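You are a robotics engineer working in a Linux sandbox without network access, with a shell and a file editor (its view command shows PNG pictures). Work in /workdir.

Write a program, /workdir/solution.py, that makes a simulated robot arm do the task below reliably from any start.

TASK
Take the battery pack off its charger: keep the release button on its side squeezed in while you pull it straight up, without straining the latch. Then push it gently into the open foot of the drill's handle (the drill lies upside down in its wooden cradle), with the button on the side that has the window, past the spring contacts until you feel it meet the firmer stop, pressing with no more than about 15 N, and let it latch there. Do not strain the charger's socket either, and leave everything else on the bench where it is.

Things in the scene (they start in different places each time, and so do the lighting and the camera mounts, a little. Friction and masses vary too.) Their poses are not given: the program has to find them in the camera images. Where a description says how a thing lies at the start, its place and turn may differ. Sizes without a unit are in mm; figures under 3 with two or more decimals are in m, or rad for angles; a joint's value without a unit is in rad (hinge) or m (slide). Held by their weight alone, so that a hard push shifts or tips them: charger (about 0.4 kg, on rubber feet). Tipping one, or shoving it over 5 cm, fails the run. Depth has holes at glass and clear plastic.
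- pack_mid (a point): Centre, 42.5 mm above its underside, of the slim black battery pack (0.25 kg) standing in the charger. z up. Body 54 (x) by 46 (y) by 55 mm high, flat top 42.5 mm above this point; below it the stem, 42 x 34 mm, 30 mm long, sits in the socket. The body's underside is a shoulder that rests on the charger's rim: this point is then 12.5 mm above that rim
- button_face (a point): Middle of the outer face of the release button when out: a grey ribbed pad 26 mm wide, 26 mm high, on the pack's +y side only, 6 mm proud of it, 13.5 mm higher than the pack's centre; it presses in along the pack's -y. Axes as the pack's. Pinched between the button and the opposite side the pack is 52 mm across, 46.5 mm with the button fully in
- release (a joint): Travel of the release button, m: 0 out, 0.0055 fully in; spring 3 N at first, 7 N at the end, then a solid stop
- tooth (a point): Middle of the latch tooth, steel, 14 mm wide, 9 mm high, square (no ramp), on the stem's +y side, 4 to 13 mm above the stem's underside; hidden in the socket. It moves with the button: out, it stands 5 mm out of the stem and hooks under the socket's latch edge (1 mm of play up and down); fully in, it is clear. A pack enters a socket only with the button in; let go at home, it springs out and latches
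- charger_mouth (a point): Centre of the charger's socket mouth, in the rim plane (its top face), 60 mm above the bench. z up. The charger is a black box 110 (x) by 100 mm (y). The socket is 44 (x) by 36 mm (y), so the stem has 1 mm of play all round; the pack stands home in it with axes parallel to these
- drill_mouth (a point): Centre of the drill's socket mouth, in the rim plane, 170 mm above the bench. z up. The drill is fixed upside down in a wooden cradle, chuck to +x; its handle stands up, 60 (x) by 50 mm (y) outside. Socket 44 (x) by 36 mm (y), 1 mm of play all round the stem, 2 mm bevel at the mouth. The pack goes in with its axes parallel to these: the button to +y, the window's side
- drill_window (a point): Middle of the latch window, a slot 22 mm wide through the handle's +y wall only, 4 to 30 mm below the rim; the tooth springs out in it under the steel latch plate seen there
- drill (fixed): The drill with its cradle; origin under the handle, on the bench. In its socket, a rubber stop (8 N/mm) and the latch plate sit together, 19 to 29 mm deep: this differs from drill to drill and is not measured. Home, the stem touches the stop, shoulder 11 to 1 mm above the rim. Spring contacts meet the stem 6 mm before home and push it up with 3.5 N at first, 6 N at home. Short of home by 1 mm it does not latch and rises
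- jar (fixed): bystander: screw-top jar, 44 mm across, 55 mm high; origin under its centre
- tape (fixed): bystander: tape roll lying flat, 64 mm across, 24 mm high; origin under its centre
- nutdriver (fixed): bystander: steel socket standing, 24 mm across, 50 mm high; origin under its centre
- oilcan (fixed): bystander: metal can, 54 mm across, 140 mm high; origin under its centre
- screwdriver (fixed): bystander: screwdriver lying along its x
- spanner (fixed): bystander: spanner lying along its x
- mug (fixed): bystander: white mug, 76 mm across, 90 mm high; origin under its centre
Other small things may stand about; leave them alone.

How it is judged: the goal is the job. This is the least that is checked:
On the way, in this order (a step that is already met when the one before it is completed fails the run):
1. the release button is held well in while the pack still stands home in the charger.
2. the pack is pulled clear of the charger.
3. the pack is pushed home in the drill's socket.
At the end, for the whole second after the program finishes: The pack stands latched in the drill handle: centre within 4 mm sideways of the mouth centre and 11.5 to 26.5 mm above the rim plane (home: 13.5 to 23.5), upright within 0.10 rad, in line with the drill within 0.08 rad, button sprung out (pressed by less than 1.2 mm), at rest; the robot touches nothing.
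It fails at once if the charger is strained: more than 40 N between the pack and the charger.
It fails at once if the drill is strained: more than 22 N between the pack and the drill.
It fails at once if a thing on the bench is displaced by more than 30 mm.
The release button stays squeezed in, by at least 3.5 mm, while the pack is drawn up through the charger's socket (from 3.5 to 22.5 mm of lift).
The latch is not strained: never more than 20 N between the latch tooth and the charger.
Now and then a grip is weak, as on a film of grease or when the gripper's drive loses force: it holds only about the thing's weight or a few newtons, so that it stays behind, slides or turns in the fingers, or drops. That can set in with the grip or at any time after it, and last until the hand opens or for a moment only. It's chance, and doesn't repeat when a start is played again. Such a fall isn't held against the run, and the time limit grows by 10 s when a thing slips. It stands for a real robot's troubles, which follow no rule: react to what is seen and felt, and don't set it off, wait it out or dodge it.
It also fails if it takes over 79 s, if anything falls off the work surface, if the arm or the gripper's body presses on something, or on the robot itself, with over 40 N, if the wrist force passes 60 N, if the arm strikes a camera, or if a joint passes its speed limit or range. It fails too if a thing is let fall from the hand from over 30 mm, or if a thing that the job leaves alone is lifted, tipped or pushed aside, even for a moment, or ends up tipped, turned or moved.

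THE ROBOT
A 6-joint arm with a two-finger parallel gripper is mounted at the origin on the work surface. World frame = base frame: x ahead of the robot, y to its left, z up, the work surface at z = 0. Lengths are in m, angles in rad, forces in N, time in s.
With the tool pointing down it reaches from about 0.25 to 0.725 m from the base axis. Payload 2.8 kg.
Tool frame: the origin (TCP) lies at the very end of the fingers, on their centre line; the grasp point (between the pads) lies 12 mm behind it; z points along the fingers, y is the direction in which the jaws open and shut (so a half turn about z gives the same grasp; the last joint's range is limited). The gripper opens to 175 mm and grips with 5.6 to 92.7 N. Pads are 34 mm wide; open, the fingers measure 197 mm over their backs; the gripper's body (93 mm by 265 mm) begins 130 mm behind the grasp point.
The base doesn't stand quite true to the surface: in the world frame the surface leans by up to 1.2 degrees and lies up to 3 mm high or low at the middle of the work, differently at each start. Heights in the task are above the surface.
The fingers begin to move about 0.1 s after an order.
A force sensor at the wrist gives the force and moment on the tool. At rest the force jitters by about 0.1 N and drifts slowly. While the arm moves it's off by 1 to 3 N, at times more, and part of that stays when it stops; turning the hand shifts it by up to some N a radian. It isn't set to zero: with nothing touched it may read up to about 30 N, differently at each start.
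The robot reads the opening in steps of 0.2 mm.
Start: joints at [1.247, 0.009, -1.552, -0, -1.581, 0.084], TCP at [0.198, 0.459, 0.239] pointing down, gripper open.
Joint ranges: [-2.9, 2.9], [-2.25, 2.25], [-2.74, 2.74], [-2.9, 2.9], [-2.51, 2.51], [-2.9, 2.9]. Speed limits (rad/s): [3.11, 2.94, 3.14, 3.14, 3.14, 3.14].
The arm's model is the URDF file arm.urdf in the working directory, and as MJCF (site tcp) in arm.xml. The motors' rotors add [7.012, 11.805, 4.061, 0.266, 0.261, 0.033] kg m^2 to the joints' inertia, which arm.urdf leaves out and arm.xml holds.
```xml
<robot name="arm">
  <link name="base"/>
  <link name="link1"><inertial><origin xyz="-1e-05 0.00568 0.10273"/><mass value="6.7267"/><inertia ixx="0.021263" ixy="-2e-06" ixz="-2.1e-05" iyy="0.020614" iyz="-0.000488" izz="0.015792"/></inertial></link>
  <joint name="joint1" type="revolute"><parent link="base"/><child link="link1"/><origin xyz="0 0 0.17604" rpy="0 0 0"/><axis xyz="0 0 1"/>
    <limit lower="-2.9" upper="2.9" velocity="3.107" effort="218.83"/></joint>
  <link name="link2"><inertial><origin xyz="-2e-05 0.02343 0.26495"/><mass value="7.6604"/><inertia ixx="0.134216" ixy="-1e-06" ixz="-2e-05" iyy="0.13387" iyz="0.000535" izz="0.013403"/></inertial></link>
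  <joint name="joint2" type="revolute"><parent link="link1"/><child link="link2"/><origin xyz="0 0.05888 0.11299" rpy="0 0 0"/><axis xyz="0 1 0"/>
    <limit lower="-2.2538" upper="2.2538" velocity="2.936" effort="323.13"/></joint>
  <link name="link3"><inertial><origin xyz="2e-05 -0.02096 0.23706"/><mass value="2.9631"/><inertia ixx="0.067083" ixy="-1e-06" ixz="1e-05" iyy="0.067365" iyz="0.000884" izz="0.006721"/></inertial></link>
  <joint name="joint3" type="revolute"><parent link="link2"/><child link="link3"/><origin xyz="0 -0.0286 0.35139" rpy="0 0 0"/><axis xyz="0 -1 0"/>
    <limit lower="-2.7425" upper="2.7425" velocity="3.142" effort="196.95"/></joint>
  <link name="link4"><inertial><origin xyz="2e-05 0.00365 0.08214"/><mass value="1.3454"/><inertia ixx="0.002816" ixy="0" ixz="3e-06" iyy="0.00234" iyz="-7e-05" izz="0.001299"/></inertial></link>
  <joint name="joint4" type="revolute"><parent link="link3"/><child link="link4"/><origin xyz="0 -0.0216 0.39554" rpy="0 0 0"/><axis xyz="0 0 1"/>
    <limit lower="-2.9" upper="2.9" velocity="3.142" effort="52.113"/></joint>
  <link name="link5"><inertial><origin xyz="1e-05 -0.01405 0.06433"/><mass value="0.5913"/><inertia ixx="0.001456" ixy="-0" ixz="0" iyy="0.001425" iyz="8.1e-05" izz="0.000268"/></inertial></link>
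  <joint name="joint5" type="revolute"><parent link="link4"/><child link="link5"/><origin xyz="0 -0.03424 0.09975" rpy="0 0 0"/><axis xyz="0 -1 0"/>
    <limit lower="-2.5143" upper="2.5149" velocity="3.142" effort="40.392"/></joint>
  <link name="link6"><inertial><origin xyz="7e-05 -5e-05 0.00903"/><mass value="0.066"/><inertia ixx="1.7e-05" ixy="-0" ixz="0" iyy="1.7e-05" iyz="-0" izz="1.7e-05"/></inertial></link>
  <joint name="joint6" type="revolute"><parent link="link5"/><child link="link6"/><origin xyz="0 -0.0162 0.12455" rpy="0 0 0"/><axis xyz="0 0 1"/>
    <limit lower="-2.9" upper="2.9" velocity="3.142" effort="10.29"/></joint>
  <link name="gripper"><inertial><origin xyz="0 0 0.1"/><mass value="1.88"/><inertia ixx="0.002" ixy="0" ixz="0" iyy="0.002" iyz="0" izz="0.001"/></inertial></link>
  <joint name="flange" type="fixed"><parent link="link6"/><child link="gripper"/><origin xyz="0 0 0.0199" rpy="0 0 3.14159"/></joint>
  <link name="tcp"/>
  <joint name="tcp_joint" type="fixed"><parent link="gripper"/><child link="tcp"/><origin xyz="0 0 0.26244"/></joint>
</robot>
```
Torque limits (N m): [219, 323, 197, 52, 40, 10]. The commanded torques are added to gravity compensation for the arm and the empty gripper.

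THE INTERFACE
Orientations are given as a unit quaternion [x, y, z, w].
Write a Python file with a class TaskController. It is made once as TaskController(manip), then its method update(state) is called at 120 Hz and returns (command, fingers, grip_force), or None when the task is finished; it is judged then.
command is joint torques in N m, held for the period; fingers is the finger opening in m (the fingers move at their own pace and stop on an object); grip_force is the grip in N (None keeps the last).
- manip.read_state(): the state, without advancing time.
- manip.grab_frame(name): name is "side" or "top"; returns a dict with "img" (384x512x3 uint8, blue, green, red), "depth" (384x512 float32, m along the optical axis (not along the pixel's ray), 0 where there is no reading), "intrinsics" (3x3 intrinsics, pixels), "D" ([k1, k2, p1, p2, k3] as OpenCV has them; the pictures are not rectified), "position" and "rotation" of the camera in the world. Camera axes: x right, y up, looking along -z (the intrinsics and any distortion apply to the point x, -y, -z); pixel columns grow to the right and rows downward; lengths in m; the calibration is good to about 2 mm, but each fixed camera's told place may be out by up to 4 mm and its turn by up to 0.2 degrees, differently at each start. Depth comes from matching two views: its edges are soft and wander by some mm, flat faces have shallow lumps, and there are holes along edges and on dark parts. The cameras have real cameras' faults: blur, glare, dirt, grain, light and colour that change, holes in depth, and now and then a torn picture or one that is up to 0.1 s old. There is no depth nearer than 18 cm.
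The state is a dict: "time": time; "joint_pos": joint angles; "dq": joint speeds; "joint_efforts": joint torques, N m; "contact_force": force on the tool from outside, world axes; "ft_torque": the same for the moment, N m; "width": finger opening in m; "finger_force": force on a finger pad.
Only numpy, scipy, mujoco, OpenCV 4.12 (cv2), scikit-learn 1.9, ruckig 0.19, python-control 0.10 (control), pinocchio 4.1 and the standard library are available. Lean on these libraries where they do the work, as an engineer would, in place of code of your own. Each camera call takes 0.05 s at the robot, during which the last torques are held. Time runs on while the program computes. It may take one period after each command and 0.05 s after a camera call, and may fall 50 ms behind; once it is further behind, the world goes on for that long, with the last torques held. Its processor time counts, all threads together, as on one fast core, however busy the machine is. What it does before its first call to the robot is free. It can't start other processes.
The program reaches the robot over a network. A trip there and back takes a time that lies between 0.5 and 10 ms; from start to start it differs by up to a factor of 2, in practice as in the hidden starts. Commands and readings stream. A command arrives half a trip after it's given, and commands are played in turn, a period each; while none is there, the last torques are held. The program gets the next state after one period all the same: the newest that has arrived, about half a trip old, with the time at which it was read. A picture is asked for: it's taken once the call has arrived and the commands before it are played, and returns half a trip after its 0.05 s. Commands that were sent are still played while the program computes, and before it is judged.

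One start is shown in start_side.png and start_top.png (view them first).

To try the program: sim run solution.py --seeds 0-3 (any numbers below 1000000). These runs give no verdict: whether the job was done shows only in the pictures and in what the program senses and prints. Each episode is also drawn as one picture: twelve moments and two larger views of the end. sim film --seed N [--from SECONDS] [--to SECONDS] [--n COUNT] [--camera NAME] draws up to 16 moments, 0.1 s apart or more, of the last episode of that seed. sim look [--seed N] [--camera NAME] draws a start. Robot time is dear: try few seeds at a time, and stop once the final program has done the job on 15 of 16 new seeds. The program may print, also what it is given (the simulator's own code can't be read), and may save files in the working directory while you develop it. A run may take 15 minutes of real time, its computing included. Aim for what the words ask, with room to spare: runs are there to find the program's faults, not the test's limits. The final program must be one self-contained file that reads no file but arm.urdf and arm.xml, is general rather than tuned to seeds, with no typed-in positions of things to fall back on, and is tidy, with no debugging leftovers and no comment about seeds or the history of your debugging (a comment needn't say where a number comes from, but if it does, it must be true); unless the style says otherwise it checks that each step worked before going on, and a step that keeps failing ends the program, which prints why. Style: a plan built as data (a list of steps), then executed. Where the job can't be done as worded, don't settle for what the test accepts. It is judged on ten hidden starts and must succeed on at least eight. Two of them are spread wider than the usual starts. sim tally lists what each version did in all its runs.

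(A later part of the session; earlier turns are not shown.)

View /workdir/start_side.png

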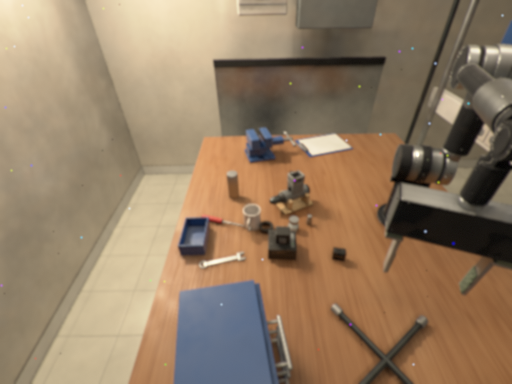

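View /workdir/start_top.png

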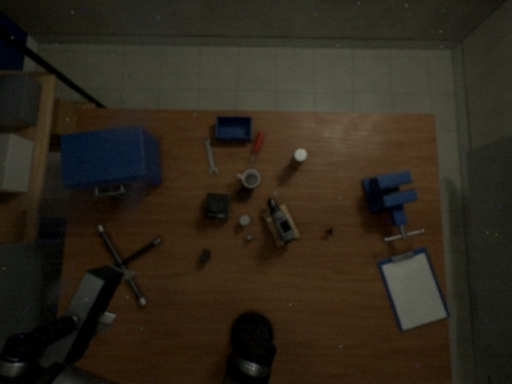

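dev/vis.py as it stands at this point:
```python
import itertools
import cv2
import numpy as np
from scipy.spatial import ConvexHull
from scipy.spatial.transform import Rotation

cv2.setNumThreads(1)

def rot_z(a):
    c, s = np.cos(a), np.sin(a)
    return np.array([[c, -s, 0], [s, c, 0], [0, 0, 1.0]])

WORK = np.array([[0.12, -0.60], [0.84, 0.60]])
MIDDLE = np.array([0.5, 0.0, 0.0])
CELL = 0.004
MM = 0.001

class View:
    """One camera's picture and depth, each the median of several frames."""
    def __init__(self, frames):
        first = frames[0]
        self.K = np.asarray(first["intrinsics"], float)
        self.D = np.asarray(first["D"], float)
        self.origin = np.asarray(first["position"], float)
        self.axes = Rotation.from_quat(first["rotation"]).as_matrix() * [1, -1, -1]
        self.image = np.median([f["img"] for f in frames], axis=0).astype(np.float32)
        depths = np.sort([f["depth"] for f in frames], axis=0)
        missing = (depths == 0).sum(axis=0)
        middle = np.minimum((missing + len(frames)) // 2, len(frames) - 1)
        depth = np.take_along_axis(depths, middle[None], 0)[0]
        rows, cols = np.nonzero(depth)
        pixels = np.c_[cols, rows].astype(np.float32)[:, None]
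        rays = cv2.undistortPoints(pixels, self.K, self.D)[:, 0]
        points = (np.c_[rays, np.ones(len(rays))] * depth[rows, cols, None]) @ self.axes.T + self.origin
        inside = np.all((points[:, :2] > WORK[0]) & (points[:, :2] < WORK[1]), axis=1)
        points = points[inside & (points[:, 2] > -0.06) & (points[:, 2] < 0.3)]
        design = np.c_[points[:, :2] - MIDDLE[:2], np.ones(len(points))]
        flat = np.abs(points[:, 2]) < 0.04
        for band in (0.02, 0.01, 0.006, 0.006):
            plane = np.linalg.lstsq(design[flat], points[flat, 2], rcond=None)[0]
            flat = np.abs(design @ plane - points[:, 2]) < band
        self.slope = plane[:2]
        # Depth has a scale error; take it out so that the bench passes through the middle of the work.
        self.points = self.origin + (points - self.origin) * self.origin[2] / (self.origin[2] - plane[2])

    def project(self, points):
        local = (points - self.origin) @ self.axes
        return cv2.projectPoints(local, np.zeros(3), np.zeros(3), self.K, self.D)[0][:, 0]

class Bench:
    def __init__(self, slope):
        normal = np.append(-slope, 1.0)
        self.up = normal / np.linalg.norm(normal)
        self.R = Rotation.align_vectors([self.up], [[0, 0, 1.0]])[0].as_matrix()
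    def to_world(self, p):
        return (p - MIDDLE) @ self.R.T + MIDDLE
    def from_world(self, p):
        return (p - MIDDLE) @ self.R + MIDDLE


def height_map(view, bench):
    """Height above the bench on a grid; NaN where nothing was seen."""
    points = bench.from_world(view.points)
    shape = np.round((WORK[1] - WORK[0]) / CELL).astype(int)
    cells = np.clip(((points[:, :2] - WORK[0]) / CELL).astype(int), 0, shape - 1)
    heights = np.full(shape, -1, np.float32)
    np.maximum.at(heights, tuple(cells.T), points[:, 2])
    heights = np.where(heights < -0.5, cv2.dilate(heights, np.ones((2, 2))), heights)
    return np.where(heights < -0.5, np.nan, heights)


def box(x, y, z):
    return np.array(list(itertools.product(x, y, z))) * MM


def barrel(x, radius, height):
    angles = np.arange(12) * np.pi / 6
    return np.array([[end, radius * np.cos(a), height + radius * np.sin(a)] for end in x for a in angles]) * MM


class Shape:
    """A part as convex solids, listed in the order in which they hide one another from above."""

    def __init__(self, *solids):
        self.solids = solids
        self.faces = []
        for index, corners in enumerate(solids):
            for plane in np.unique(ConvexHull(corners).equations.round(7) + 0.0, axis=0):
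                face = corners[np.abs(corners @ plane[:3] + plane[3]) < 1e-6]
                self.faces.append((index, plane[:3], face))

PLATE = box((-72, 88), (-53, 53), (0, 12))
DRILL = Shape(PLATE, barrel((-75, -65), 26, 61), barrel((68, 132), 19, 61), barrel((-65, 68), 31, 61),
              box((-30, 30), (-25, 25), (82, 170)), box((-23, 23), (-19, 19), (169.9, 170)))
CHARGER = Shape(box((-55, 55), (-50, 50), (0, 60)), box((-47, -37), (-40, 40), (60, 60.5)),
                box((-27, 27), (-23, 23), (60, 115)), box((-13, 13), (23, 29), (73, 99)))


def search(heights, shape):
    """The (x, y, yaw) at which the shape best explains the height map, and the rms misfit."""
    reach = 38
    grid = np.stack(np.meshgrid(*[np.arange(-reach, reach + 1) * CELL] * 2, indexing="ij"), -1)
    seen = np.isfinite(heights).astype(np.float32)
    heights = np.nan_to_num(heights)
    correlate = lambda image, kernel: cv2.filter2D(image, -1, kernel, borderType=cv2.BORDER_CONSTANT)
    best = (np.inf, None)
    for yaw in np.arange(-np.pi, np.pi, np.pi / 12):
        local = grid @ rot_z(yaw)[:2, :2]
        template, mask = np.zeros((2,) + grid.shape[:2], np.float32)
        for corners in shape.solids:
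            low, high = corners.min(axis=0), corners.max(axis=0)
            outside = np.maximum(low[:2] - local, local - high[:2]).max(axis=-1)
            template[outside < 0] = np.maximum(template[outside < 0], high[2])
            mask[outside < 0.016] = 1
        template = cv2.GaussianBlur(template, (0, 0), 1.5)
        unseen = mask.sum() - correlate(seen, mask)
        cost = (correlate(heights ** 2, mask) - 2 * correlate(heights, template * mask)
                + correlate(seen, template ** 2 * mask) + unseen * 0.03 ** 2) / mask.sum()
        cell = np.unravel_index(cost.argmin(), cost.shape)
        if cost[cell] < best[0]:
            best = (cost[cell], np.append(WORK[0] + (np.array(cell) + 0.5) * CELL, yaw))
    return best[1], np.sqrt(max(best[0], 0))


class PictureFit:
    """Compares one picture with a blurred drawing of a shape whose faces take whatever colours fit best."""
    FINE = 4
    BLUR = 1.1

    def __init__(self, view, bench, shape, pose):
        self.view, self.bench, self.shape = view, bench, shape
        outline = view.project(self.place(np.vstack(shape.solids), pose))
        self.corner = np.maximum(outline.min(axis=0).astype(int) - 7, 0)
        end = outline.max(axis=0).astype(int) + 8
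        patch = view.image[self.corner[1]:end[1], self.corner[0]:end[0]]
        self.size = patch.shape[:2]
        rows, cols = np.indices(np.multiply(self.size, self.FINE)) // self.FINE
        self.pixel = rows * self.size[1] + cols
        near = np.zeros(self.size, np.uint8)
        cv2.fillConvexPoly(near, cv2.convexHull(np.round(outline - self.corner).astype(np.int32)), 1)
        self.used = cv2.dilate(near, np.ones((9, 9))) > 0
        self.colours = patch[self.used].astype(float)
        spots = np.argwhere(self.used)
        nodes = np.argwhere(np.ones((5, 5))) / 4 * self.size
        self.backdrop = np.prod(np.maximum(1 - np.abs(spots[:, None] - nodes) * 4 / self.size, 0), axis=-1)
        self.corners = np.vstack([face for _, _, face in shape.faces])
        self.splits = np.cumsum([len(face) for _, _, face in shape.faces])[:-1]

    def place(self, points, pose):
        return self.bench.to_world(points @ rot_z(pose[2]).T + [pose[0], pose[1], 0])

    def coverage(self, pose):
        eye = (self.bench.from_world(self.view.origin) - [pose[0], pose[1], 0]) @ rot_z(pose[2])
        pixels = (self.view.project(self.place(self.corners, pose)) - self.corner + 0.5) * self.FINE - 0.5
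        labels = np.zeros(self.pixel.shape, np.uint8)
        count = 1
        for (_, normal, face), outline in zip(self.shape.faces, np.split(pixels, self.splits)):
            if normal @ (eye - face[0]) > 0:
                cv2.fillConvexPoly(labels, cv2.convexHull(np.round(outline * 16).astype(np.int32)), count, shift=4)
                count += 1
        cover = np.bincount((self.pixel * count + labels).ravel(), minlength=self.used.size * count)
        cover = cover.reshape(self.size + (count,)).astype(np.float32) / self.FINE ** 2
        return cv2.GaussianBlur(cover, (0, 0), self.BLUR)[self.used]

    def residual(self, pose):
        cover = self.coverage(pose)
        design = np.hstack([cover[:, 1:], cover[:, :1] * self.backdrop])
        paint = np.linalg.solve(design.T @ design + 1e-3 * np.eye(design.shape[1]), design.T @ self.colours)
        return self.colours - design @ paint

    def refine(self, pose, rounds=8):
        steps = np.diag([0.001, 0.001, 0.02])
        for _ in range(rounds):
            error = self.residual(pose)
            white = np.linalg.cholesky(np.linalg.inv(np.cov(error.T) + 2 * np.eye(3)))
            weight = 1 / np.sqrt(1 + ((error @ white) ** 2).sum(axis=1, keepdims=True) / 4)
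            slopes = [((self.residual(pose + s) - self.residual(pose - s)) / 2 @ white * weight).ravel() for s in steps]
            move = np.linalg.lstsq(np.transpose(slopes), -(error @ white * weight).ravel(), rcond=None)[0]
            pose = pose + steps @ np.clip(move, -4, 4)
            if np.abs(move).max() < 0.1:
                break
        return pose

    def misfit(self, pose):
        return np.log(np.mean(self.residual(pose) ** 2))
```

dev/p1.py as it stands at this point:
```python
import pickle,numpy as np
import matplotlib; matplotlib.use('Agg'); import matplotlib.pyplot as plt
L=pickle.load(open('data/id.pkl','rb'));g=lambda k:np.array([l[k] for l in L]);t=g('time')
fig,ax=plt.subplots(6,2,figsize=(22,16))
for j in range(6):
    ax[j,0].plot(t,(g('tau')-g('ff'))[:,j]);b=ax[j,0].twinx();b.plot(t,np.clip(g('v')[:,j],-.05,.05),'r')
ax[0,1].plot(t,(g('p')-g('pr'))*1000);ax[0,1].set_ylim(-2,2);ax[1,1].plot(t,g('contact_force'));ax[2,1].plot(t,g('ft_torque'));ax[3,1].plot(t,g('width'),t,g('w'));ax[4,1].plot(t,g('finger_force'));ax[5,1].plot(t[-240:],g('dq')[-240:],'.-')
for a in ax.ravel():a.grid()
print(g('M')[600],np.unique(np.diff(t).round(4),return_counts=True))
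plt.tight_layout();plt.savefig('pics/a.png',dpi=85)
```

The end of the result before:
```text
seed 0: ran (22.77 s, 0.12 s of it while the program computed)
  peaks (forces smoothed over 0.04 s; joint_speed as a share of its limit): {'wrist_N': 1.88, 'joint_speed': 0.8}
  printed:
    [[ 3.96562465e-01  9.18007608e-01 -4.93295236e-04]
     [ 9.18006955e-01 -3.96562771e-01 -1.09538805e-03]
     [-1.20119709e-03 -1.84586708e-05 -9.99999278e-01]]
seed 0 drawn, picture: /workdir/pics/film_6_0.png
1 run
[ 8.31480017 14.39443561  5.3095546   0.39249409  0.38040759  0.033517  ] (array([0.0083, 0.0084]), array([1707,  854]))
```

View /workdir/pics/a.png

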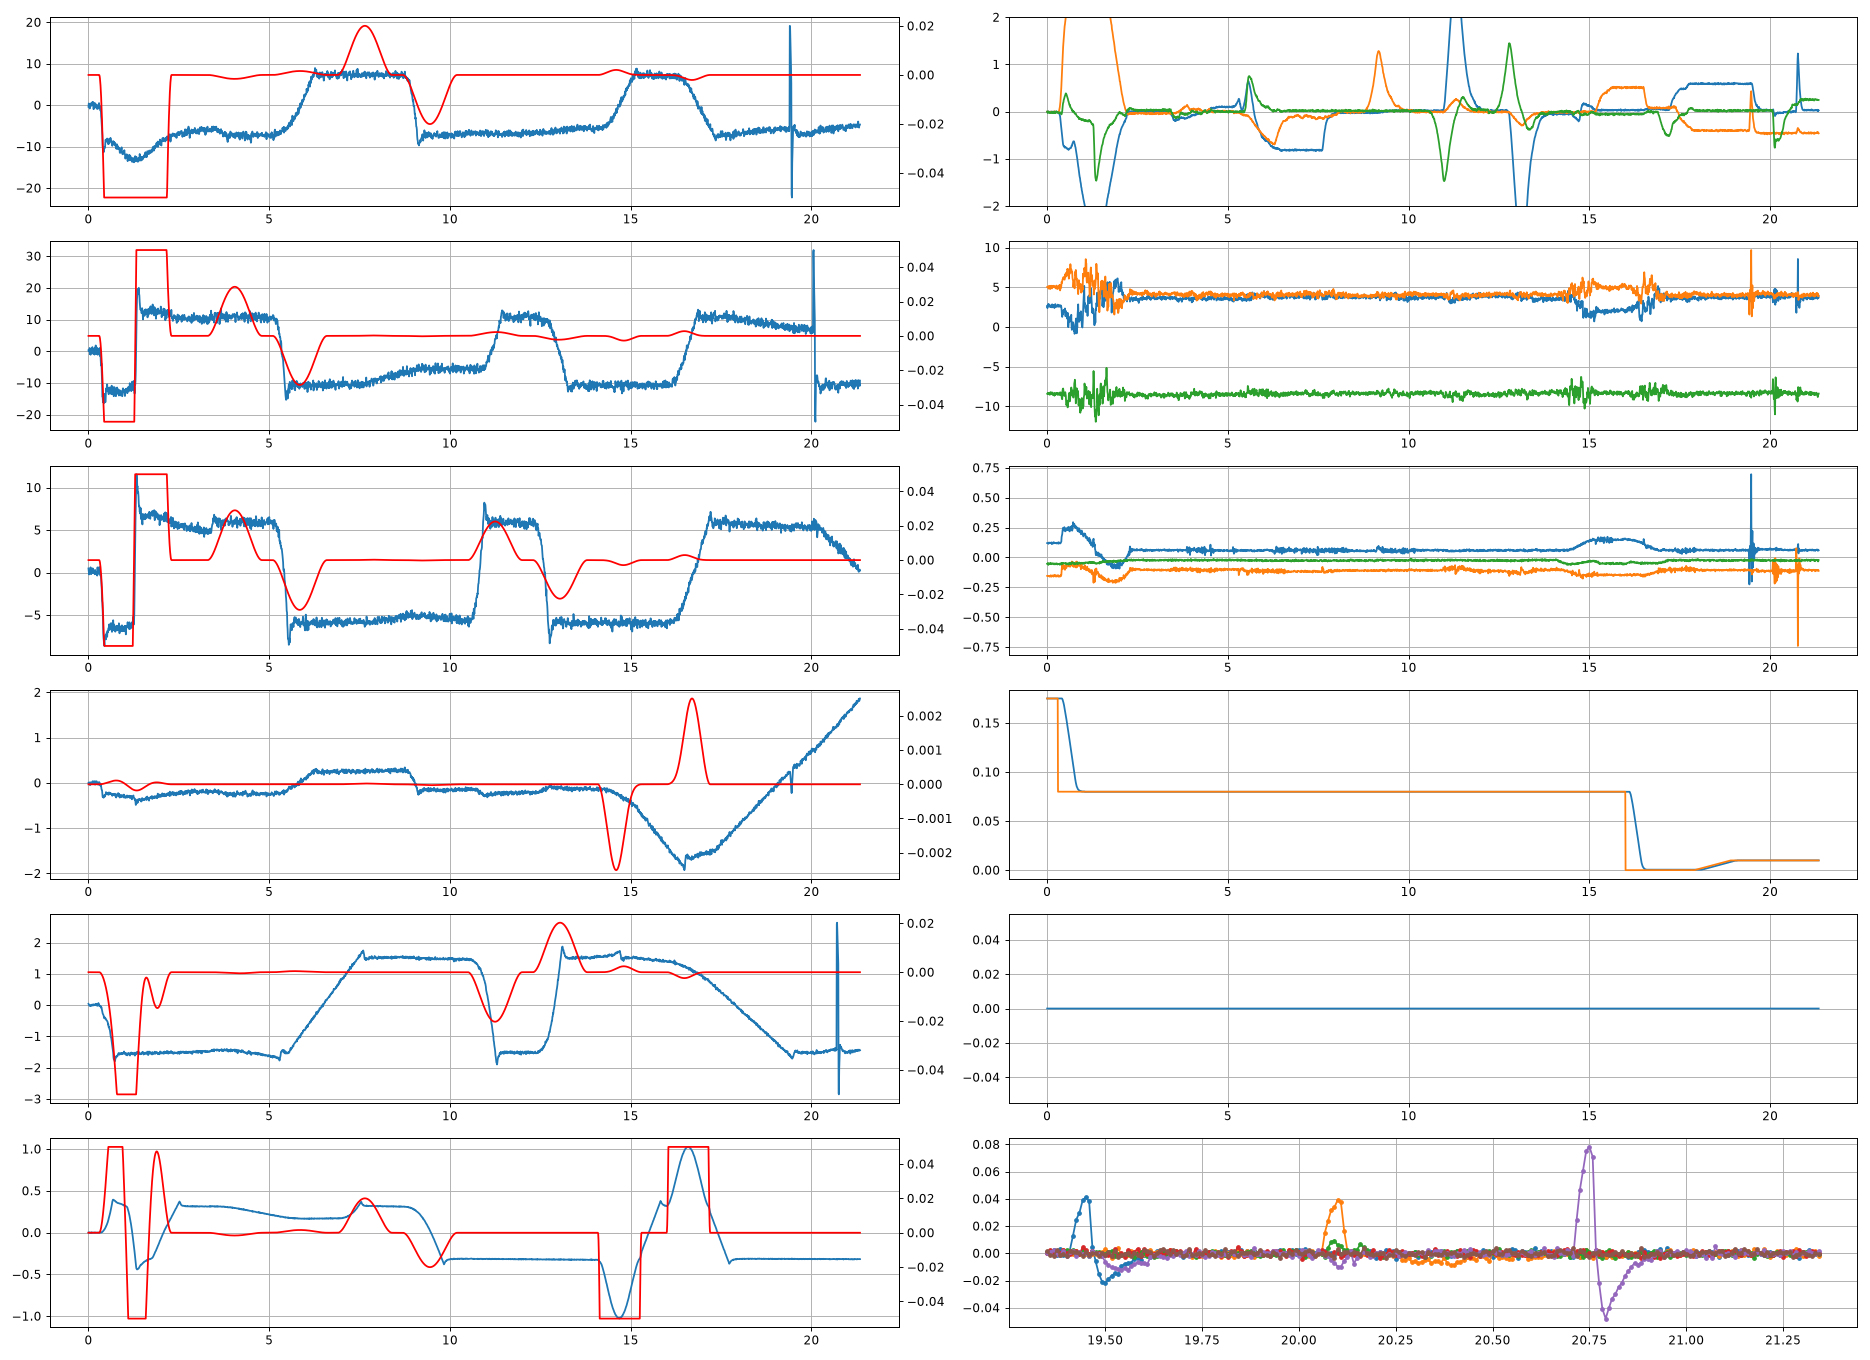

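```bash
cd /workdir; cat > dev/p2.py <<'E'
import pickle,numpy as np
np.set_printoptions(precision=4,suppress=True,linewidth=150)
L=pickle.load(open('data/id.pkl','rb'));g=lambda k:np.array([l[k] for l in L]);t=g('time')
for j,t0 in((0,19.38),(4,20.68)):
    k=np.searchsorted(t,t0)
    print(np.c_[t,g('tau')[:,j],g('joint_efforts')[:,j],g('dq')[:,j],g('contact_force'),g('ft_torque')][k:k+18])
k=np.searchsorted(t,16);print(np.c_[t,g('w'),g('width')][k:k+70:3].T)
k=np.searchsorted(t,17.9);print(np.c_[t,g('w'),g('width')][k:k+70:3].T)
m=(t>3)&(t<14);print(g('contact_force')[m].std(0),g('ft_torque')[m].std(0))
m=(t>17.6)&(t<19.3);print(g('contact_force')[m].std(0),g('ft_torque')[m].std(0))
E
python dev/p2.py; sim film --seed 0 --from 14 --to 17 --n 4 --camera side
```

```text
[[ 19.3833  -6.2675  -6.5286   0.0029   3.6346   4.2854  -8.1246   0.0566  -0.0999  -0.026 ]
 [ 19.3917  -5.2401  -5.5366  -0.0011   3.7875   4.2375  -8.1898   0.0637  -0.1092  -0.0218]
 [ 19.4     19.146   -6.5481   0.0011   3.5698   3.7845  -8.3243   0.0677  -0.1012  -0.0249]
 [ 19.4083  18.9022  -5.5204   0.002    3.6402   4.1082  -8.1643   0.059   -0.1048  -0.0268]
 [ 19.4167  15.768   17.9142   0.013    3.7381   3.0197  -8.1243  -0.0176  -0.1057  -0.0242]
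 [ 19.425   11.9395  17.8316   0.0247   3.7665   1.5621  -8.4047  -0.2251  -0.1094  -0.031 ]
 [ 19.4333   9.3629  14.8856   0.0298   3.5283   2.9868  -8.293   -0.0721  -0.1061  -0.0255]
 [ 19.4417   5.2869  11.2293   0.039    3.5401   4.6667  -8.7467   0.0966  -0.1071  -0.0296]
 [ 19.45   -21.5478   8.8719   0.0413   3.2621   4.5894  -8.2609   0.081   -0.1049  -0.0261]
 [ 19.4583 -22.2851   5.187    0.0382   3.3929   3.9279  -8.2776   0.0329  -0.1086  -0.0256]
 [ 19.4667 -13.9374 -19.5496   0.0047   3.2133   6.2776  -8.3667   0.2982  -0.1142  -0.0182]
 [ 19.475  -11.3198 -21.7699  -0.0057   3.6135   9.6912  -8.9215   0.6961  -0.1018  -0.0135]
 [ 19.4833  -8.0384 -13.7336  -0.0151   3.4369   4.1056  -8.542    0.0605  -0.108   -0.0272]
 [ 19.4917  -5.8398 -11.0259  -0.0207   4.1558   1.3364  -8.1631  -0.2009  -0.1144  -0.0242]
 [ 19.5     -5.0877  -8.2565  -0.0217   4.0439   4.4191  -8.4226   0.1051  -0.1423  -0.0212]
 [ 19.5083  -5.2995  -6.3869  -0.0189   3.9159   5.2331  -8.468    0.2221  -0.1085  -0.0151]
 [ 19.5167  -5.4421  -5.5363  -0.0164   3.862    3.3748  -8.0252  -0.0027  -0.1163  -0.0226]
 [ 19.525   -5.334   -5.6335  -0.0148   4.0841   2.377   -8.2029  -0.0828  -0.1247  -0.0237]]
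[[20.6833 -1.3952 -1.4653 -0.0008  4.0113  3.9167 -8.1777  0.0617 -0.1073 -0.0297]
 [20.6917 -1.4364 -1.4184  0.0025  4.1096  4.0135 -8.071   0.0698 -0.1173 -0.028 ]
 [20.7     2.5974 -1.4051  0.0017  3.8934  4.1607 -8.4612  0.0739 -0.114  -0.0218]
 [20.7083  2.6367 -1.451  -0.0017  3.936   4.2901 -8.5311  0.0636 -0.1159 -0.0298]
 [20.7167  2.2875  2.4711  0.0242  2.3225  3.8871 -8.3113  0.0536  0.0572 -0.0305]
 [20.725   1.9395  2.5148  0.0462  1.7906  3.8979 -9.1687  0.0412  0.0775 -0.0189]
 [20.7333  1.6558  2.1773  0.0608  2.7121  4.2079 -9.055   0.0516 -0.0503 -0.022 ]
 [20.7417  1.324   1.867   0.0754  2.869   3.904  -9.1648  0.0688 -0.0873 -0.0296]
 [20.75   -2.8208  1.637   0.0782  3.1093  3.9203 -9.0104  0.0587 -0.0837 -0.0207]
 [20.7583 -2.8524  1.3439  0.0709  3.8898  4.017  -9.3998  0.0627 -0.1496 -0.0294]
 [20.7667 -2.0462 -2.6516  0.0021  8.5642  4.4009 -9.0104  0.1025 -0.7399 -0.0255]
 [20.775  -1.6953 -2.6763 -0.0222  4.281   4.1512 -7.5747  0.1126 -0.1941 -0.0241]
 [20.7833 -1.4111 -1.9294 -0.0408  2.7162  3.394  -8.4873  0.034  -0.0554 -0.0173]
 [20.7917 -1.2659 -1.6705 -0.048   3.8862  3.7218 -8.2436  0.0757 -0.1353 -0.0253]
 [20.8    -1.3211 -1.4347 -0.0404  3.8704  3.7349 -8.2059  0.0663 -0.128  -0.0196]
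 [20.8083 -1.3399 -1.2826 -0.0333  2.4116  3.8697 -8.6789  0.0565 -0.008  -0.0281]
 [20.8167 -1.3311 -1.3397 -0.0302  3.1716  3.9547 -8.5708  0.0585 -0.0541 -0.023 ]
 [20.825  -1.3688 -1.3753 -0.0249  3.4555  3.7368 -8.0827  0.0588 -0.1112 -0.0282]]
[[16.     16.025  16.05   16.075  16.1    16.125  16.15   16.175  16.2    16.225  16.25   16.275  16.3    16.325  16.35   16.375  16.4    16.425
  16.45   16.475  16.5    16.525  16.55   16.575 ]
 [ 0.      0.      0.      0.      0.      0.      0.      0.      0.      0.      0.      0.      0.      0.      0.      0.      0.      0.
   0.      0.      0.      0.      0.      0.    ]
 [ 0.0799  0.0799  0.0799  0.0799  0.0799  0.0789  0.0759  0.0715  0.0662  0.0605  0.0545  0.0486  0.0423  0.0361  0.0299  0.0234  0.0172  0.011
   0.0065  0.0037  0.0022  0.0012  0.0007  0.0005]]
[[17.9    17.925  17.95   17.975  18.     18.025  18.05   18.075  18.1    18.125  18.15   18.175  18.2    18.225  18.25   18.275  18.3    18.325
  18.35   18.375  18.4    18.425  18.45   18.475 ]
 [ 0.      0.0003  0.0005  0.0008  0.001   0.0013  0.0015  0.0017  0.002   0.0023  0.0025  0.0028  0.003   0.0033  0.0035  0.0037  0.004   0.0043
   0.0045  0.0047  0.005   0.0053  0.0055  0.0057]
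 [ 0.0005  0.0005  0.0005  0.0005  0.0005  0.0005  0.0005  0.0005  0.0005  0.0007  0.001   0.0012  0.0015  0.0017  0.002   0.0022  0.0025  0.0027
   0.003   0.0032  0.0035  0.0037  0.004   0.0042]]
[0.2245 0.2052 0.234 ] [0.0086 0.0107 0.004 ]
[0.1573 0.1606 0.1544] [0.0062 0.0065 0.0037]
picture: /workdir/pics/part_0_0.png
```

```bash
cd /workdir; cat > solution.py <<'E'
"""Move a latched battery pack from its charger into a drill's handle."""
import itertools
from collections import deque, namedtuple

import cv2
import mujoco
import numpy as np
from scipy.spatial import ConvexHull
from scipy.spatial.transform import Rotation

cv2.setNumThreads(1)

MM = 0.001
DT = 1 / 120
X, Y, Z = np.eye(3)

CHARGER_RIM = 60 * MM
DRILL_RIM = 170 * MM
STEM = 30 * MM
PACK_WEIGHT = 0.25 * 9.81
PACK_BODY = 55 * MM
BUTTON_HEIGHT = 26 * MM             # above the pack's shoulder
BUTTON_OUT, BUTTON_IN = 52 * MM, 46.5 * MM  # across the button and the opposite side
PAD = 12 * MM                       # grasp point behind the TCP
SENSOR = 0.26244                    # force sensor behind the TCP
HOLD = BUTTON_HEIGHT - PAD          # TCP above the shoulder of a pack held by its button
CRUISE = 260 * MM                   # TCP height at which a held pack clears everything
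GRIP = 50.0


class Failed(Exception):
    """A step did not do what it was for."""


def rot_z(angle):
    return Rotation.from_rotvec(angle * Z).as_matrix()


def wrap(angle):
    return (angle + np.pi) % (2 * np.pi) - np.pi


def deadband(value, band):
    return value - np.clip(value, -band, band)


class Pose(namedtuple("Pose", "p R")):
    """A frame in the world."""

    def moved(self, shift=(0, 0, 0), turn=(0, 0, 0)):
        """This frame shifted along, then turned about, its own axes."""
        return Pose(self.p + self.R @ shift, self.R @ Rotation.from_rotvec(turn).as_matrix())

    def to_world(self, points):
        return points @ self.R.T + self.p

    def to_local(self, points):
        return (points - self.p) @ self.R

    def turn_to(self, other):
        return Rotation.from_matrix(self.R.T @ other.R).as_rotvec()


# ---------------------------------------------------------------- vision

WORK = np.array([[0.12, -0.60], [0.84, 0.60]])  # the part of the bench that the arm can reach
MIDDLE = np.append(WORK.mean(axis=0), 0.0)
CELL = 4 * MM


class View:
    """One camera's picture and point cloud, each the median of several frames."""

    def __init__(self, frames):
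        first = frames[0]
        self.K = np.asarray(first["intrinsics"], float)
        self.D = np.asarray(first["D"], float)
        self.camera = Pose(np.asarray(first["position"], float),
                           Rotation.from_quat(first["rotation"]).as_matrix() * [1, -1, -1])
        self.image = np.median([f["img"] for f in frames], axis=0)

        depths = np.sort([f["depth"] for f in frames], axis=0)
        middle = np.minimum(((depths == 0).sum(axis=0) + len(frames)) // 2, len(frames) - 1)
        depth = np.take_along_axis(depths, middle[None], 0)[0]
        rows, cols = np.nonzero(depth)
        rays = cv2.undistortPoints(np.c_[cols, rows].astype(np.float32)[:, None], self.K, self.D)[:, 0]
        points = self.camera.to_world(np.c_[rays, np.ones(len(rays))] * depth[rows, cols, None])
        points = points[np.all((points > [*WORK[0], -0.06]) & (points < [*WORK[1], 0.3]), axis=1)]

        design = np.c_[points[:, :2] - MIDDLE[:2], np.ones(len(points))]
        flat = np.abs(points[:, 2]) < 0.04
        for band in (0.02, 0.01, 0.006, 0.006):
            plane = np.linalg.lstsq(design[flat], points[flat, 2], rcond=None)[0]
            flat = np.abs(design @ plane - points[:, 2]) < band
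        self.normal = np.append(-plane[:2], 1.0)
        # Depth has a scale error: scale it so that the bench passes through the middle of the work.
        eye = self.camera.p
        self.points = eye + (points - eye) * eye[2] / (eye[2] - plane[2])

    def project(self, points):
        return cv2.projectPoints(self.camera.to_local(points), np.zeros(3), np.zeros(3), self.K, self.D)[0][:, 0]


def find_bench(views):
    """The world frame, leant so that its z = 0 plane is the work surface."""
    lean = Rotation.align_vectors([sum(view.normal for view in views)], [Z])[0].as_matrix()
    return Pose(MIDDLE - lean @ MIDDLE, lean)


def on_bench(bench, place):
    """The frame of a thing at place = (x, y, yaw) on the bench."""
    return bench.moved((place[0], place[1], 0), place[2] * Z)


def height_map(view, bench):
    """Height above the bench on a grid; NaN where nothing was seen."""
    points = bench.to_local(view.points)
    size = np.round((WORK[1] - WORK[0]) / CELL).astype(int)
    cells = np.clip(((points[:, :2] - WORK[0]) / CELL).astype(int), 0, size - 1)
    heights = np.full(size, -1, np.float32)
    np.maximum.at(heights, tuple(cells.T), points[:, 2])
    heights = np.where(heights < -0.5, cv2.dilate(heights, np.ones((2, 2))), heights)
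    return np.where(heights < -0.5, np.nan, heights)


def box(x, y, z):
    return np.array(list(itertools.product(x, y, z))) * MM


def barrel(x, radius, height):
    angles = np.arange(12) * np.pi / 6
    return np.array([[end, radius * np.cos(a), height + radius * np.sin(a)] for end in x for a in angles]) * MM


class Shape:
    """A thing as convex solids; a later one is drawn over an earlier one."""

    def __init__(self, *solids):
        self.solids = solids
        self.faces = [(plane[:3], corners[np.abs(corners @ plane[:3] + plane[3]) < 1e-6])
                      for corners in solids
                      for plane in np.unique(ConvexHull(corners).equations.round(7) + 0.0, axis=0)]


DRILL = Shape(box((-72, 88), (-53, 53), (0, 12)),                        # cradle
              *[box((x - 9, x + 9), (-48, -30), (12, 60)) for x in (-50, 50)],
              barrel((-75, -65), 26, 61), barrel((68, 130), 19, 61),     # end cap, chuck
              barrel((-65, 68), 31, 61),                                 # motor
              *[box((x - 9, x + 9), (30, 48), (12, 60)) for x in (-50, 50)],
              box((-30, 30), (-25, 25), (82, 170)),                      # handle
              box((-23, 23), (-19, 19), (169.9, 170)))                   # mouth
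LOADED_CHARGER = Shape(box((-55, 55), (-50, 50), (0, 60)),
                       box((-47, -37), (-40, 40), (60, 60.5)),           # label
                       box((-27, 27), (-23, 23), (60, 115)),             # pack
                       box((-13, 13), (23, 29), (73, 99)))               # button


def search(heights, shape):
    """The place (x, y, yaw) at which the shape best explains the height map, and the rms misfit."""
    def correlate(image, kernel):
        return cv2.filter2D(image, -1, kernel, borderType=cv2.BORDER_CONSTANT)

    grid = np.stack(np.meshgrid(*[np.arange(-38, 39) * CELL] * 2, indexing="ij"), -1)
    seen = np.isfinite(heights).astype(np.float32)
    heights = np.nan_to_num(heights)
    best_cost, best_place = np.inf, None
    for yaw in np.arange(-np.pi, np.pi, np.pi / 12):
        local = grid @ rot_z(yaw)[:2, :2]
        template, mask = np.zeros((2,) + grid.shape[:2], np.float32)
        for corners in shape.solids:
            low, high = corners.min(axis=0), corners.max(axis=0)
            outside = np.maximum(low[:2] - local, local - high[:2]).max(axis=-1)
            template[outside < 0] = np.maximum(template[outside < 0], high[2])
            mask[outside < 16 * MM] = 1
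        template = cv2.GaussianBlur(template, (0, 0), 1.5)
        unseen_cost = (30 * MM) ** 2
        cost = unseen_cost + (correlate(heights ** 2, mask) - 2 * correlate(heights, template * mask)
                              + correlate(seen, (template ** 2 - unseen_cost) * mask)) / mask.sum()
        cell = np.unravel_index(cost.argmin(), cost.shape)
        if cost[cell] < best_cost:
            best_cost, best_place = cost[cell], np.append(WORK[0] + np.add(cell, 0.5) * CELL, yaw)
    return best_place, np.sqrt(max(best_cost, 0))


class PictureFit:
    """Compares a picture with a blurred drawing of a shape whose faces take whatever colours fit best."""
    FINE = 4    # drawn this many times finer than the pixels
    BLUR = 1.1  # pixels

    def __init__(self, view, bench, shape, place):
        self.view, self.bench, self.shape = view, bench, shape
        self.corners = np.vstack([face for _, face in shape.faces])
        self.splits = np.cumsum([len(face) for _, face in shape.faces])[:-1]
        outline = view.project(on_bench(bench, place).to_world(self.corners))
        self.offset = np.maximum(outline.min(axis=0).astype(int) - 7, 0)
        end = outline.max(axis=0).astype(int) + 8
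        patch = view.image[self.offset[1]:end[1], self.offset[0]:end[0]]
        self.size = patch.shape[:2]
        rows, cols = np.indices(np.multiply(self.size, self.FINE)) // self.FINE
        self.pixel = rows * self.size[1] + cols
        inside = np.zeros(self.size, np.uint8)
        cv2.fillConvexPoly(inside, cv2.convexHull(np.round(outline - self.offset).astype(np.int32)), 1)
        self.used = cv2.dilate(inside, np.ones((9, 9))) > 0
        self.colours = patch[self.used]
        # The bench behind is a smooth blend between 5 x 5 colours.
        spots = np.argwhere(self.used) * 4 / self.size
        self.backdrop = np.prod(np.maximum(1 - np.abs(spots[:, None] - np.argwhere(np.ones((5, 5)))), 0), axis=-1)

    def coverage(self, place):
        """The share of each pixel taken by the backdrop and by each face."""
        frame = on_bench(self.bench, place)
        eye = frame.to_local(self.view.camera.p)
        pixels = (self.view.project(frame.to_world(self.corners)) - self.offset + 0.5) * self.FINE - 0.5
        labels = np.zeros(self.pixel.shape, np.uint8)
        count = 1
        for (normal, face), outline in zip(self.shape.faces, np.split(pixels, self.splits)):
            if normal @ (eye - face[0]) > 0:
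                cv2.fillConvexPoly(labels, cv2.convexHull(np.round(outline * 16).astype(np.int32)), count, shift=4)
                count += 1
        cover = np.bincount((self.pixel * count + labels).ravel(), minlength=self.used.size * count)
        cover = cover.reshape(self.size + (count,)).astype(np.float32) / self.FINE ** 2
        return cv2.GaussianBlur(cover, (0, 0), self.BLUR)[self.used]

    def residual(self, place):
        cover = self.coverage(place)
        design = np.hstack([cover[:, 1:], cover[:, :1] * self.backdrop])
        paint = np.linalg.solve(design.T @ design + 1e-3 * np.eye(design.shape[1]), design.T @ self.colours)
        return self.colours - design @ paint

    def misfit(self, place):
        return np.log(np.mean(self.residual(place) ** 2))

    def refine(self, place, rounds=8):
        """Robust Gauss-Newton, with steps large enough to show in the drawing."""
        steps = np.diag([1 * MM, 1 * MM, 0.02])
        for _ in range(rounds):
            error = self.residual(place)
            whiten = np.linalg.cholesky(np.linalg.inv(np.cov(error.T) + 2 * np.eye(3)))
            weight = 1 / np.sqrt(1 + ((error @ whiten) ** 2).sum(axis=1, keepdims=True) / 4)
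            slopes = [((self.residual(place + s) - self.residual(place - s)) / 2 @ whiten * weight).ravel()
                      for s in steps]
            move = np.linalg.lstsq(np.transpose(slopes), -(error @ whiten * weight).ravel(), rcond=None)[0]
            place = place + steps @ np.clip(move, -4, 4)
            if np.abs(move).max() < 0.1:
                break
        return place


def locate(name, shape, top, side, bench, turns=1):
    """The frame of a thing: depth finds it, the pictures settle its place and which of its turns it has."""
    place, misfit = search(height_map(top, bench), shape)
    if misfit > 35 * MM:
        raise Failed(f"no {name} in sight")
    place = PictureFit(top, bench, shape, place).refine(place)
    fits = [PictureFit(view, bench, shape, place) for view in (top, side)]
    options = [place + 2 * np.pi * k / turns * Z for k in range(turns)]
    if turns > 1:
        place = min(options, key=lambda option: sum(fit.misfit(fit.refine(option, 3)) for fit in fits))
    above, aside = (fit.refine(place) for fit in fits)
    # The side camera is only trusted across its line of sight, and only if it agrees.
    across = np.cross(Z, bench.to_local(side.camera.p) - above * [1, 1, 0])
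    across /= np.linalg.norm(across)
    gap = (aside - above) @ across
    return on_bench(bench, above + (gap / 2 * across if abs(gap) < 15 * MM else 0))


# ---------------------------------------------------------------- arm

class Arm:
    """Makes the hand follow a target pose. The hand's frame is the tool's with z pointing back up the fingers."""
    FLIP = np.diag([1.0, -1.0, -1.0])
    KP, KD, KI = 800.0, 42.0, 4.0
    FRICTION = np.array([6.5, 9.5, 5.3, 1.4, 1.35, 0.29])
    VISCOUS = np.array([5.0, 5.0, 3.0, 0.5, 0.5, 0.28])
    STUCK = np.array([3, 3, 4, 6, 6, 20]) * 1e-4  # error at which friction is pushed against in full

    def __init__(self):
        self.model = mujoco.MjModel.from_xml_path("arm.xml")
        self.model.opt.gravity[:] = 0
        self.data = mujoco.MjData(self.model)
        self.site = self.model.site("tcp").id
        self.q = None
        self.dq, self.ddq, self.integral = np.zeros((3, 6))

    def forward(self, q):
        """The hand's pose and Jacobian."""
        self.data.qpos[:] = q
        mujoco.mj_kinematics(self.model, self.data)
        mujoco.mj_comPos(self.model, self.data)
        jacobian = np.zeros((6, 6))
        mujoco.mj_jacSite(self.model, self.data, jacobian[:3], jacobian[3:], self.site)
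        return Pose(self.data.site_xpos[self.site].copy(),
                    self.data.site_xmat[self.site].reshape(3, 3) @ self.FLIP), jacobian

    def inverse(self, pose, q, rounds=2):
        for _ in range(rounds):
            now, jacobian = self.forward(q)
            step = np.linalg.solve(jacobian, np.r_[pose.p - now.p, now.R @ now.turn_to(pose)])
            q = q + step / max(1.0, np.abs(step).max() / 0.4)
        return q

    def solve(self, pose):
        """Joint angles for a distant pose, with the last joint as near its middle as it gets."""
        q = self.inverse(pose, self.q, 20)
        q[5] = wrap(q[5])
        return q

    def torque(self, target, state):
        q_next = self.inverse(target, self.q)
        error, rate_error = self.q - state["joint_pos"], self.dq - state["dq"]
        dq_next = (q_next - self.q) / DT
        self.ddq += 0.5 * ((dq_next - self.dq) / DT - self.ddq)
        self.q, self.dq = q_next, dq_next

        self.data.qpos[:], self.data.qvel[:] = state["joint_pos"], self.dq
        mujoco.mj_forward(self.model, self.data)
        self.integral = np.clip(self.integral + self.KI * DT * deadband(error, 0.3 * self.STUCK), -0.004, 0.004)
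        wanted = self.ddq + self.KP * (error + self.integral) + self.KD * rate_error
        inertial = np.zeros(6)
        mujoco.mj_mulM(self.model, self.data, inertial, wanted)
        friction = self.FRICTION * np.tanh(self.dq / 0.003 + error / self.STUCK) + self.VISCOUS * self.dq
        return inertial + self.data.qfrc_bias + friction


class Robot:
    """Senses and elementary motions. Motions are generators that yield once per control period."""

    def __init__(self, manip):
        self.manip = manip
        self.arm = Arm()
        self.opening, self.grip = 100 * MM, GRIP
        self.readings = deque(maxlen=24)
        self.zero = np.zeros(6)
        self.target = None

    def sense(self, state):
        self.state = state
        self.width = state["width"]
        self.hand = self.arm.forward(state["joint_pos"])[0]
        if self.target is None:
            self.target, self.arm.q = self.hand, np.array(state["joint_pos"])
        self.readings.append(np.r_[state["contact_force"], state["ft_torque"]])
        self.force, self.moment = self.wrench(4)

    def command(self):
        return self.arm.torque(self.target, self.state), self.opening, self.grip

    def wrench(self, samples):
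        """Mean force, and moment about the TCP, since the last tare, in the hand's axes."""
        force, moment = (np.mean(list(self.readings)[-samples:], axis=0) - self.zero).reshape(2, 3) @ self.hand.R
        return force, moment + np.cross(SENSOR * Z, force)

    def wait(self, seconds):
        for _ in range(round(seconds / DT)):
            yield

    def tare(self):
        yield from self.wait(0.35)
        self.zero = np.mean(self.readings, axis=0)
        self.force, self.moment = self.wrench(4)

    def photograph(self, count=5):
        frames = {"top": [], "side": []}
        for _ in range(count):
            for name in frames:
                frames[name].append(self.manip.grab_frame(name))
                yield from self.wait(2 * DT)
        return View(frames["top"]), View(frames["side"])

    @staticmethod
    def ease(seconds):
        """Minimum-jerk progress from 0 to 1."""
        u = np.linspace(0, 1, max(round(seconds / DT), 2) + 1)[1:]
        return u ** 3 * (10 - 15 * u + 6 * u * u)

    def move(self, goal, speed=0.12, limit=15.0):
        """Go in a straight line; fails on a force above the limit."""
        start = self.target
        shift, turn = start.to_local(goal.p), start.turn_to(goal)
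        distance = np.linalg.norm(shift)
        before = np.mean(self.readings, axis=0)[:3]
        for u in self.ease(max(distance / speed, 2.2 * distance ** 0.5, np.linalg.norm(turn) / 1.1, 0.25)):
            self.target = start.moved(u * shift, u * turn)
            yield
            if np.linalg.norm(np.mean(list(self.readings)[-4:], axis=0)[:3] - before) > limit:
                self.target = self.hand
                raise Failed("the hand met something on its way")

    def travel(self, goal, pace=0.75):
        """Go far, in joint space."""
        start, end = self.arm.q, self.arm.solve(goal)
        if (np.linalg.norm(self.arm.forward(end)[0].p - goal.p) > MM
                or np.any(np.abs(end) > self.arm.model.jnt_range[:, 1] - 0.05)):
            raise Failed("out of reach")
        sweep = np.max(np.abs(end - start) * [1, 1, 1, 1, 1, 0.65])
        for u in self.ease(max(sweep / pace, 1.3 * sweep ** 0.5)):
            self.target = self.arm.forward(start + u * (end - start))[0]
            yield

    def comply(self, axes, velocity=(0, 0, 0)):
        """One period's step at the given velocity, giving way to force along the axes and to moment about z."""
        give = np.clip(2.0 * MM * deadband(self.force, 0.3), -12 * MM, 12 * MM) * axes
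        twist = np.clip(0.5 * deadband(self.moment[2], 0.02), -0.15, 0.15)
        self.target = self.target.moved((give + velocity) * DT, twist * DT * Z)

    def set_fingers(self, opening):
        self.opening = opening
        for _ in self.wait(1.2):
            if abs(self.width - opening) < 2 * MM:
                return
            yield
        raise Failed("the fingers are blocked")

    def pinch(self, rate, narrowest, drift=lambda width: 0.0):
        """Close slowly on something, letting it centre and square the hand."""
        yield from self.tare()
        offset = drift(self.width)
        while self.state["finger_force"] < 0.7 * self.grip:
            if self.width < narrowest or self.opening < narrowest - 15 * MM:
                raise Failed("the fingers found nothing firm to grip")
            self.opening -= rate * DT * np.clip(1.3 - abs(self.force[1]) / 2, 0, 1)
            lag = drift(self.width) - offset
            offset += 15 * lag * DT
            self.comply(Y, 15 * lag * Y)
            yield
        self.opening = narrowest - 15 * MM
        for _ in self.wait(0.6):
            self.comply(Y)
            yield


# ---------------------------------------------------------------- the job

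class Job:
    """What is known about the scene, and the actions that the plan is made of."""

    def __init__(self, robot):
        self.robot = robot

    def survey(self):
        top, side = yield from self.robot.photograph()
        self.bench = find_bench((top, side))
        self.drill = locate("drill", DRILL, top, side, self.bench)
        self.charger = locate("pack on a charger", LOADED_CHARGER, top, side, self.bench, turns=4)
        # Of the two ways round that the hand can hold the pack, use the one that twists the wrist least.
        self.flip = min((0.0, np.pi), key=lambda flip: max(
            abs(self.robot.arm.solve(part.moved(CRUISE * Z, flip * Z))[5]) for part in (self.drill, self.charger)))
        print("found", self.drill.p, self.bench.turn_to(self.drill)[2], self.charger.p, self.bench.turn_to(self.charger)[2])

    def gauge_handle(self):
        """Pinch the handle both ways to learn where it is; the cameras' error there holds for the charger too."""
        robot, seen = self.robot, self.drill
        quarter = min((np.pi / 2, -np.pi / 2), key=lambda turn: abs(
            robot.arm.solve(self.drill.moved(CRUISE * Z, (self.flip + turn) * Z))[5]))
        robot.opening, robot.grip = 105 * MM, 20.0
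        yield from robot.travel(self.drill.moved((DRILL_RIM + 60 * MM) * Z, (self.flip + quarter) * Z))
        for turn, axis, size in ((quarter, X, 60 * MM), (0.0, Y, 50 * MM)):
            level = self.drill.moved((DRILL_RIM - 20 * MM) * Z, (self.flip + turn) * Z)
            yield from robot.move(level)
            yield from robot.set_fingers(size + 16 * MM)
            yield from robot.pinch(14 * MM, size - 4 * MM)
            if abs(robot.width - size) > 2.5 * MM:
                raise Failed(f"the handle measures {robot.width / MM:.1f} mm")
            pads = robot.hand.moved(PAD * Z)
            print("handle", robot.width, self.drill.to_local(pads.p) * axis / MM, level.turn_to(robot.hand))
            self.drill = self.drill.moved(self.drill.to_local(pads.p) * axis, level.turn_to(robot.hand) * Z)
            yield from robot.set_fingers(105 * MM)
        self.charger = Pose(self.charger.p + self.drill.p - seen.p, self.charger.R)

    def rise(self):
        robot = self.robot
        gap = CRUISE - self.bench.to_local(robot.target.p)[2]
        yield from robot.move(Pose(robot.target.p + gap * self.bench.R[:, 2], robot.target.R), 0.2)

    def grip_pack(self):
        robot = self.robot
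        proud = (BUTTON_OUT - 46 * MM) / 2
        hold = self.charger.moved((0, proud, CHARGER_RIM + HOLD), self.flip * Z)
        robot.opening, robot.grip = 78 * MM, GRIP
        yield from robot.travel(hold.moved((CRUISE - CHARGER_RIM - HOLD - 30 * MM) * Z))
        yield from robot.move(hold, 0.15)
        yield from robot.set_fingers(BUTTON_OUT + 10 * MM)
        # As the button sinks, the middle between the fingers moves away from it.
        yield from robot.pinch(7 * MM, BUTTON_IN - 3 * MM,
                               lambda width: np.cos(self.flip) * min(width, BUTTON_OUT) / 2)
        print("pack", robot.width, self.charger.to_local(robot.hand.p) / MM, hold.turn_to(robot.hand))
        if abs(robot.width - BUTTON_IN) > 1.2 * MM:
            raise Failed(f"the button is not in: {robot.width / MM:.1f} mm between the fingers")

    def pull_pack(self):
        robot = self.robot
        start, squeezed = robot.hand, robot.width
        speed = 0.0
        while (lift := start.to_local(robot.hand.p)[2]) < STEM + 6 * MM:
            speed = min(speed + 0.06 * DT, 6 * MM if lift < 3 * MM else 25 * MM)
            robot.comply(X + Y, speed * Z)
            yield
            if robot.force[2] < -9.0:
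                raise Failed("the pack is caught in the charger")
            if abs(robot.width - squeezed) > 1.0 * MM:
                raise Failed("the button slipped")
        yield from robot.wait(0.35)
        weight = -robot.wrench(24)[0][2]
        print("weight", weight, robot.wrench(24))
        if weight < 0.6 * PACK_WEIGHT:
            raise Failed("the pack stayed behind")

    def carry_pack(self):
        robot = self.robot
        yield from robot.travel(self.drill.moved(CRUISE * Z, self.flip * Z), 0.5)
        if abs(robot.width - BUTTON_IN) > 1.2 * MM:
            raise Failed("the pack has slipped")

    def push_home(self):
        robot = self.robot
        entry = self.drill.moved((DRILL_RIM + STEM + HOLD) * Z, self.flip * Z)
        yield from robot.move(entry.moved(10 * MM * Z))
        yield from robot.tare()
        for _ in robot.wait(12):
            depth = -entry.to_local(robot.hand.p)[2]
            push = robot.force[2]
            robot.comply(X + Y, -np.clip((12 - push) * 0.6 * MM, -5 * MM, 7 * MM) * Z)
            yield
            if push > 10.5 or depth > 33 * MM:
                break
        for _ in robot.wait(0.3):
            robot.comply(X + Y, -np.clip((11 - robot.force[2]) * 0.5 * MM, -5 * MM, 7 * MM) * Z)
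            yield
        print("pushed", entry.to_local(robot.hand.p) / MM, robot.wrench(24))
        if not 15 * MM < depth < 33 * MM:
            raise Failed("not home")

    def release(self):
        robot = self.robot
        robot.opening = robot.width - 1 * MM
        while robot.opening < BUTTON_OUT + 5 * MM:
            robot.opening += 10 * MM * DT
            robot.comply(Y)
            yield
        yield from robot.set_fingers(75 * MM)

    def check_latch(self):
        robot = self.robot
        above = robot.target.moved((PACK_BODY - HOLD + 8 * MM) * Z)
        yield from robot.move(above)
        yield from robot.set_fingers(10 * MM)
        yield from robot.tare()
        while robot.force[2] < 8.0:
            robot.comply(0, -np.clip((9.5 - robot.force[2]) * 0.6 * MM, -5 * MM, 7 * MM) * Z)
            yield
        low = robot.hand
        while robot.force[2] > 0.5:
            robot.comply(0, 4 * MM * Z)
            yield
        print("spring back", low.to_local(robot.hand.p) / MM, above.to_local(low.p) / MM)


Step = namedtuple("Step", "name action")

PLAN = [
    Step("find the parts", Job.survey),
    Step("gauge the handle", Job.gauge_handle),
    Step("leave the handle", Job.rise),
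    Step("squeeze the button", Job.grip_pack),
    Step("pull the pack out", Job.pull_pack),
    Step("lift the pack", Job.rise),
    Step("carry the pack", Job.carry_pack),
    Step("push the pack home", Job.push_home),
    Step("let it latch", Job.release),
    Step("check the latch", Job.check_latch),
    Step("withdraw", Job.rise),
]


class TaskController:
    def __init__(self, manip):
        self.robot = Robot(manip)
        self.job = Job(self.robot)
        self.running = self.execute(PLAN)

    def execute(self, plan):
        for step in plan:
            self.step = step.name
            try:
                yield from step.action(self.job)
            except Failed as reason:
                print(f"Stopped at '{step.name}': {reason}")
                return

    def update(self, state):
        self.robot.sense(state)
        try:
            next(self.running)
        except StopIteration:
            return None
        return self.robot.command()
E
cat > dev/wrap.txt <<'E'

import pickle as _pk
_Base=TaskController
np.set_printoptions(precision=4,suppress=True,linewidth=150)
class _M:
    def __init__(s,m): s.m=m; s.fr=[]
    def grab_frame(s,n):
        f=s.m.grab_frame(n); s.fr.append(dict(f,name=n)); return f
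class TaskController(_Base):
    def __init__(s,m):
        s.mm=_M(m); super().__init__(s.mm); s.log=[]; s.last=None
    def dump(s):
        key='%05d'%(abs(s.mm.fr[0]['position'][0]*1e6)%1e5)
        _pk.dump((s.mm.fr,s.log),open('data/run_%s.pkl'%key,'wb')); print('log',key)
    def update(s,st):
        try: c=super().update(st)
        except Exception: s.dump(); raise
        r=s.robot
        if s.step!=s.last: print('%.1f %s'%(st['time'],s.step),end=' | '); s.last=s.step
        if c is None: s.dump(); return None
        s.log.append(dict(st,step=s.step,p=r.hand.p,R=r.hand.R,tp=r.target.p,tR=r.target.R,F=r.force,M=r.moment,open=r.opening,tau=c[0],qr=r.arm.q,vr=r.arm.dq))
        return c
E
cat > dev/go.sh <<'E'
cd /workdir; cat solution.py dev/wrap.txt > dev/logged.py; sim run dev/logged.py --seeds $1
E
cat > dev/pl.py <<'E'
import pickle,numpy as np,sys
from scipy.spatial.transform import Rotation as Ro
import matplotlib; matplotlib.use('Agg'); import matplotlib.pyplot as plt
_,L=pickle.load(open('data/run_%s.pkl'%sys.argv[1],'rb'))
if len(sys.argv)>2: L=[l for l in L if float(sys.argv[2])<l['time']<float(sys.argv[3])]
g=lambda k:np.array([l[k] for l in L]);t=g('time')
fig,ax=plt.subplots(7,1,figsize=(20,15),sharex=True)
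ax[0].plot(t,g('F'));ax[0].set_ylabel('F');ax[1].plot(t,g('M'));ax[1].set_ylabel('M');ax[1].set_ylim(-.4,.4)
ax[2].plot(t,np.einsum('ni,nij->nj',g('p')-g('tp'),g('R'))*1e3);ax[2].set_ylim(-2,2);ax[2].set_ylabel('err')
ax[3].plot(t,g('width')*1e3,t,g('open')*1e3,t,g('finger_force'));ax[3].set_ylim(0,70)
ax[4].plot(t,g('p')[:,2]*1e3);ax[4].set_ylabel('z')
ax[5].plot(t,((g('p')-g('p')[-1])@g('R')[-1])[:,:2]*1e3);ax[5].set_ylim(-8,8)
ax[6].plot(t,Ro.from_matrix(g('tR').transpose(0,2,1)@g('R')).as_rotvec()*1e3);ax[6].set_ylim(-15,15)
s=g('step')
for k in np.nonzero(s[1:]!=s[:-1])[0]:
    for a in ax:a.axvline(t[k],c='k',lw=.5)
    ax[4].text(t[k],ax[4].get_ylim()[0],s[k+1],rotation=90)
for a in ax:a.grid()
plt.tight_layout();plt.savefig('pics/a.png',dpi=85)
E
bash dev/go.sh 0
```

```text
seed 0: ran (36.75 s, 1.39 s of it while the program computed)
  peaks (forces smoothed over 0.04 s; joint_speed as a share of its limit): {'wrist_N': 8.76, 'joint_speed': 0.68}
  printed:
    0.0 find the parts | found [ 0.4904 -0.074  -0.0009] 0.21937033105572984 [0.4368 0.2666 0.0034] -0.4750161030328794
    0.8 gauge the handle | handle 0.06000899999999999 [-2.439  0.     0.   ] [-0.0001  0.0002  0.0097]
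    handle 0.0498 [ 0.     -2.8679  0.    ] [ 0.0006 -0.0002  0.0004]
    12.2 leave the handle | 13.0 squeeze the button | pack 0.045815999999999996 [ 0.0025 -0.1044 74.0089] [-0.0004 -0.0001 -0.0027]
    19.2 pull the pack out | weight 3.0525943614703 (array([-0.2667,  0.2022, -3.0526]), array([-0.0522, -0.0693,  0.0027]))
    21.6 lift the pack | 22.4 carry the pack | 24.3 push the pack home | pushed [  0.4386  -0.2124 -22.7824] (array([ 0.3873, -0.1097, 11.048 ]), array([ 0.1028,  0.0642, -0.0013]))
    30.8 let it latch | 32.3 check the latch | spring back [ 0.2042 -0.0716  0.8196] [-0.0859  0.0411 -3.8347]
    34.9 withdraw | log 78562
seed 0 drawn, picture: /workdir/pics/film_7_0.png
1 run
```

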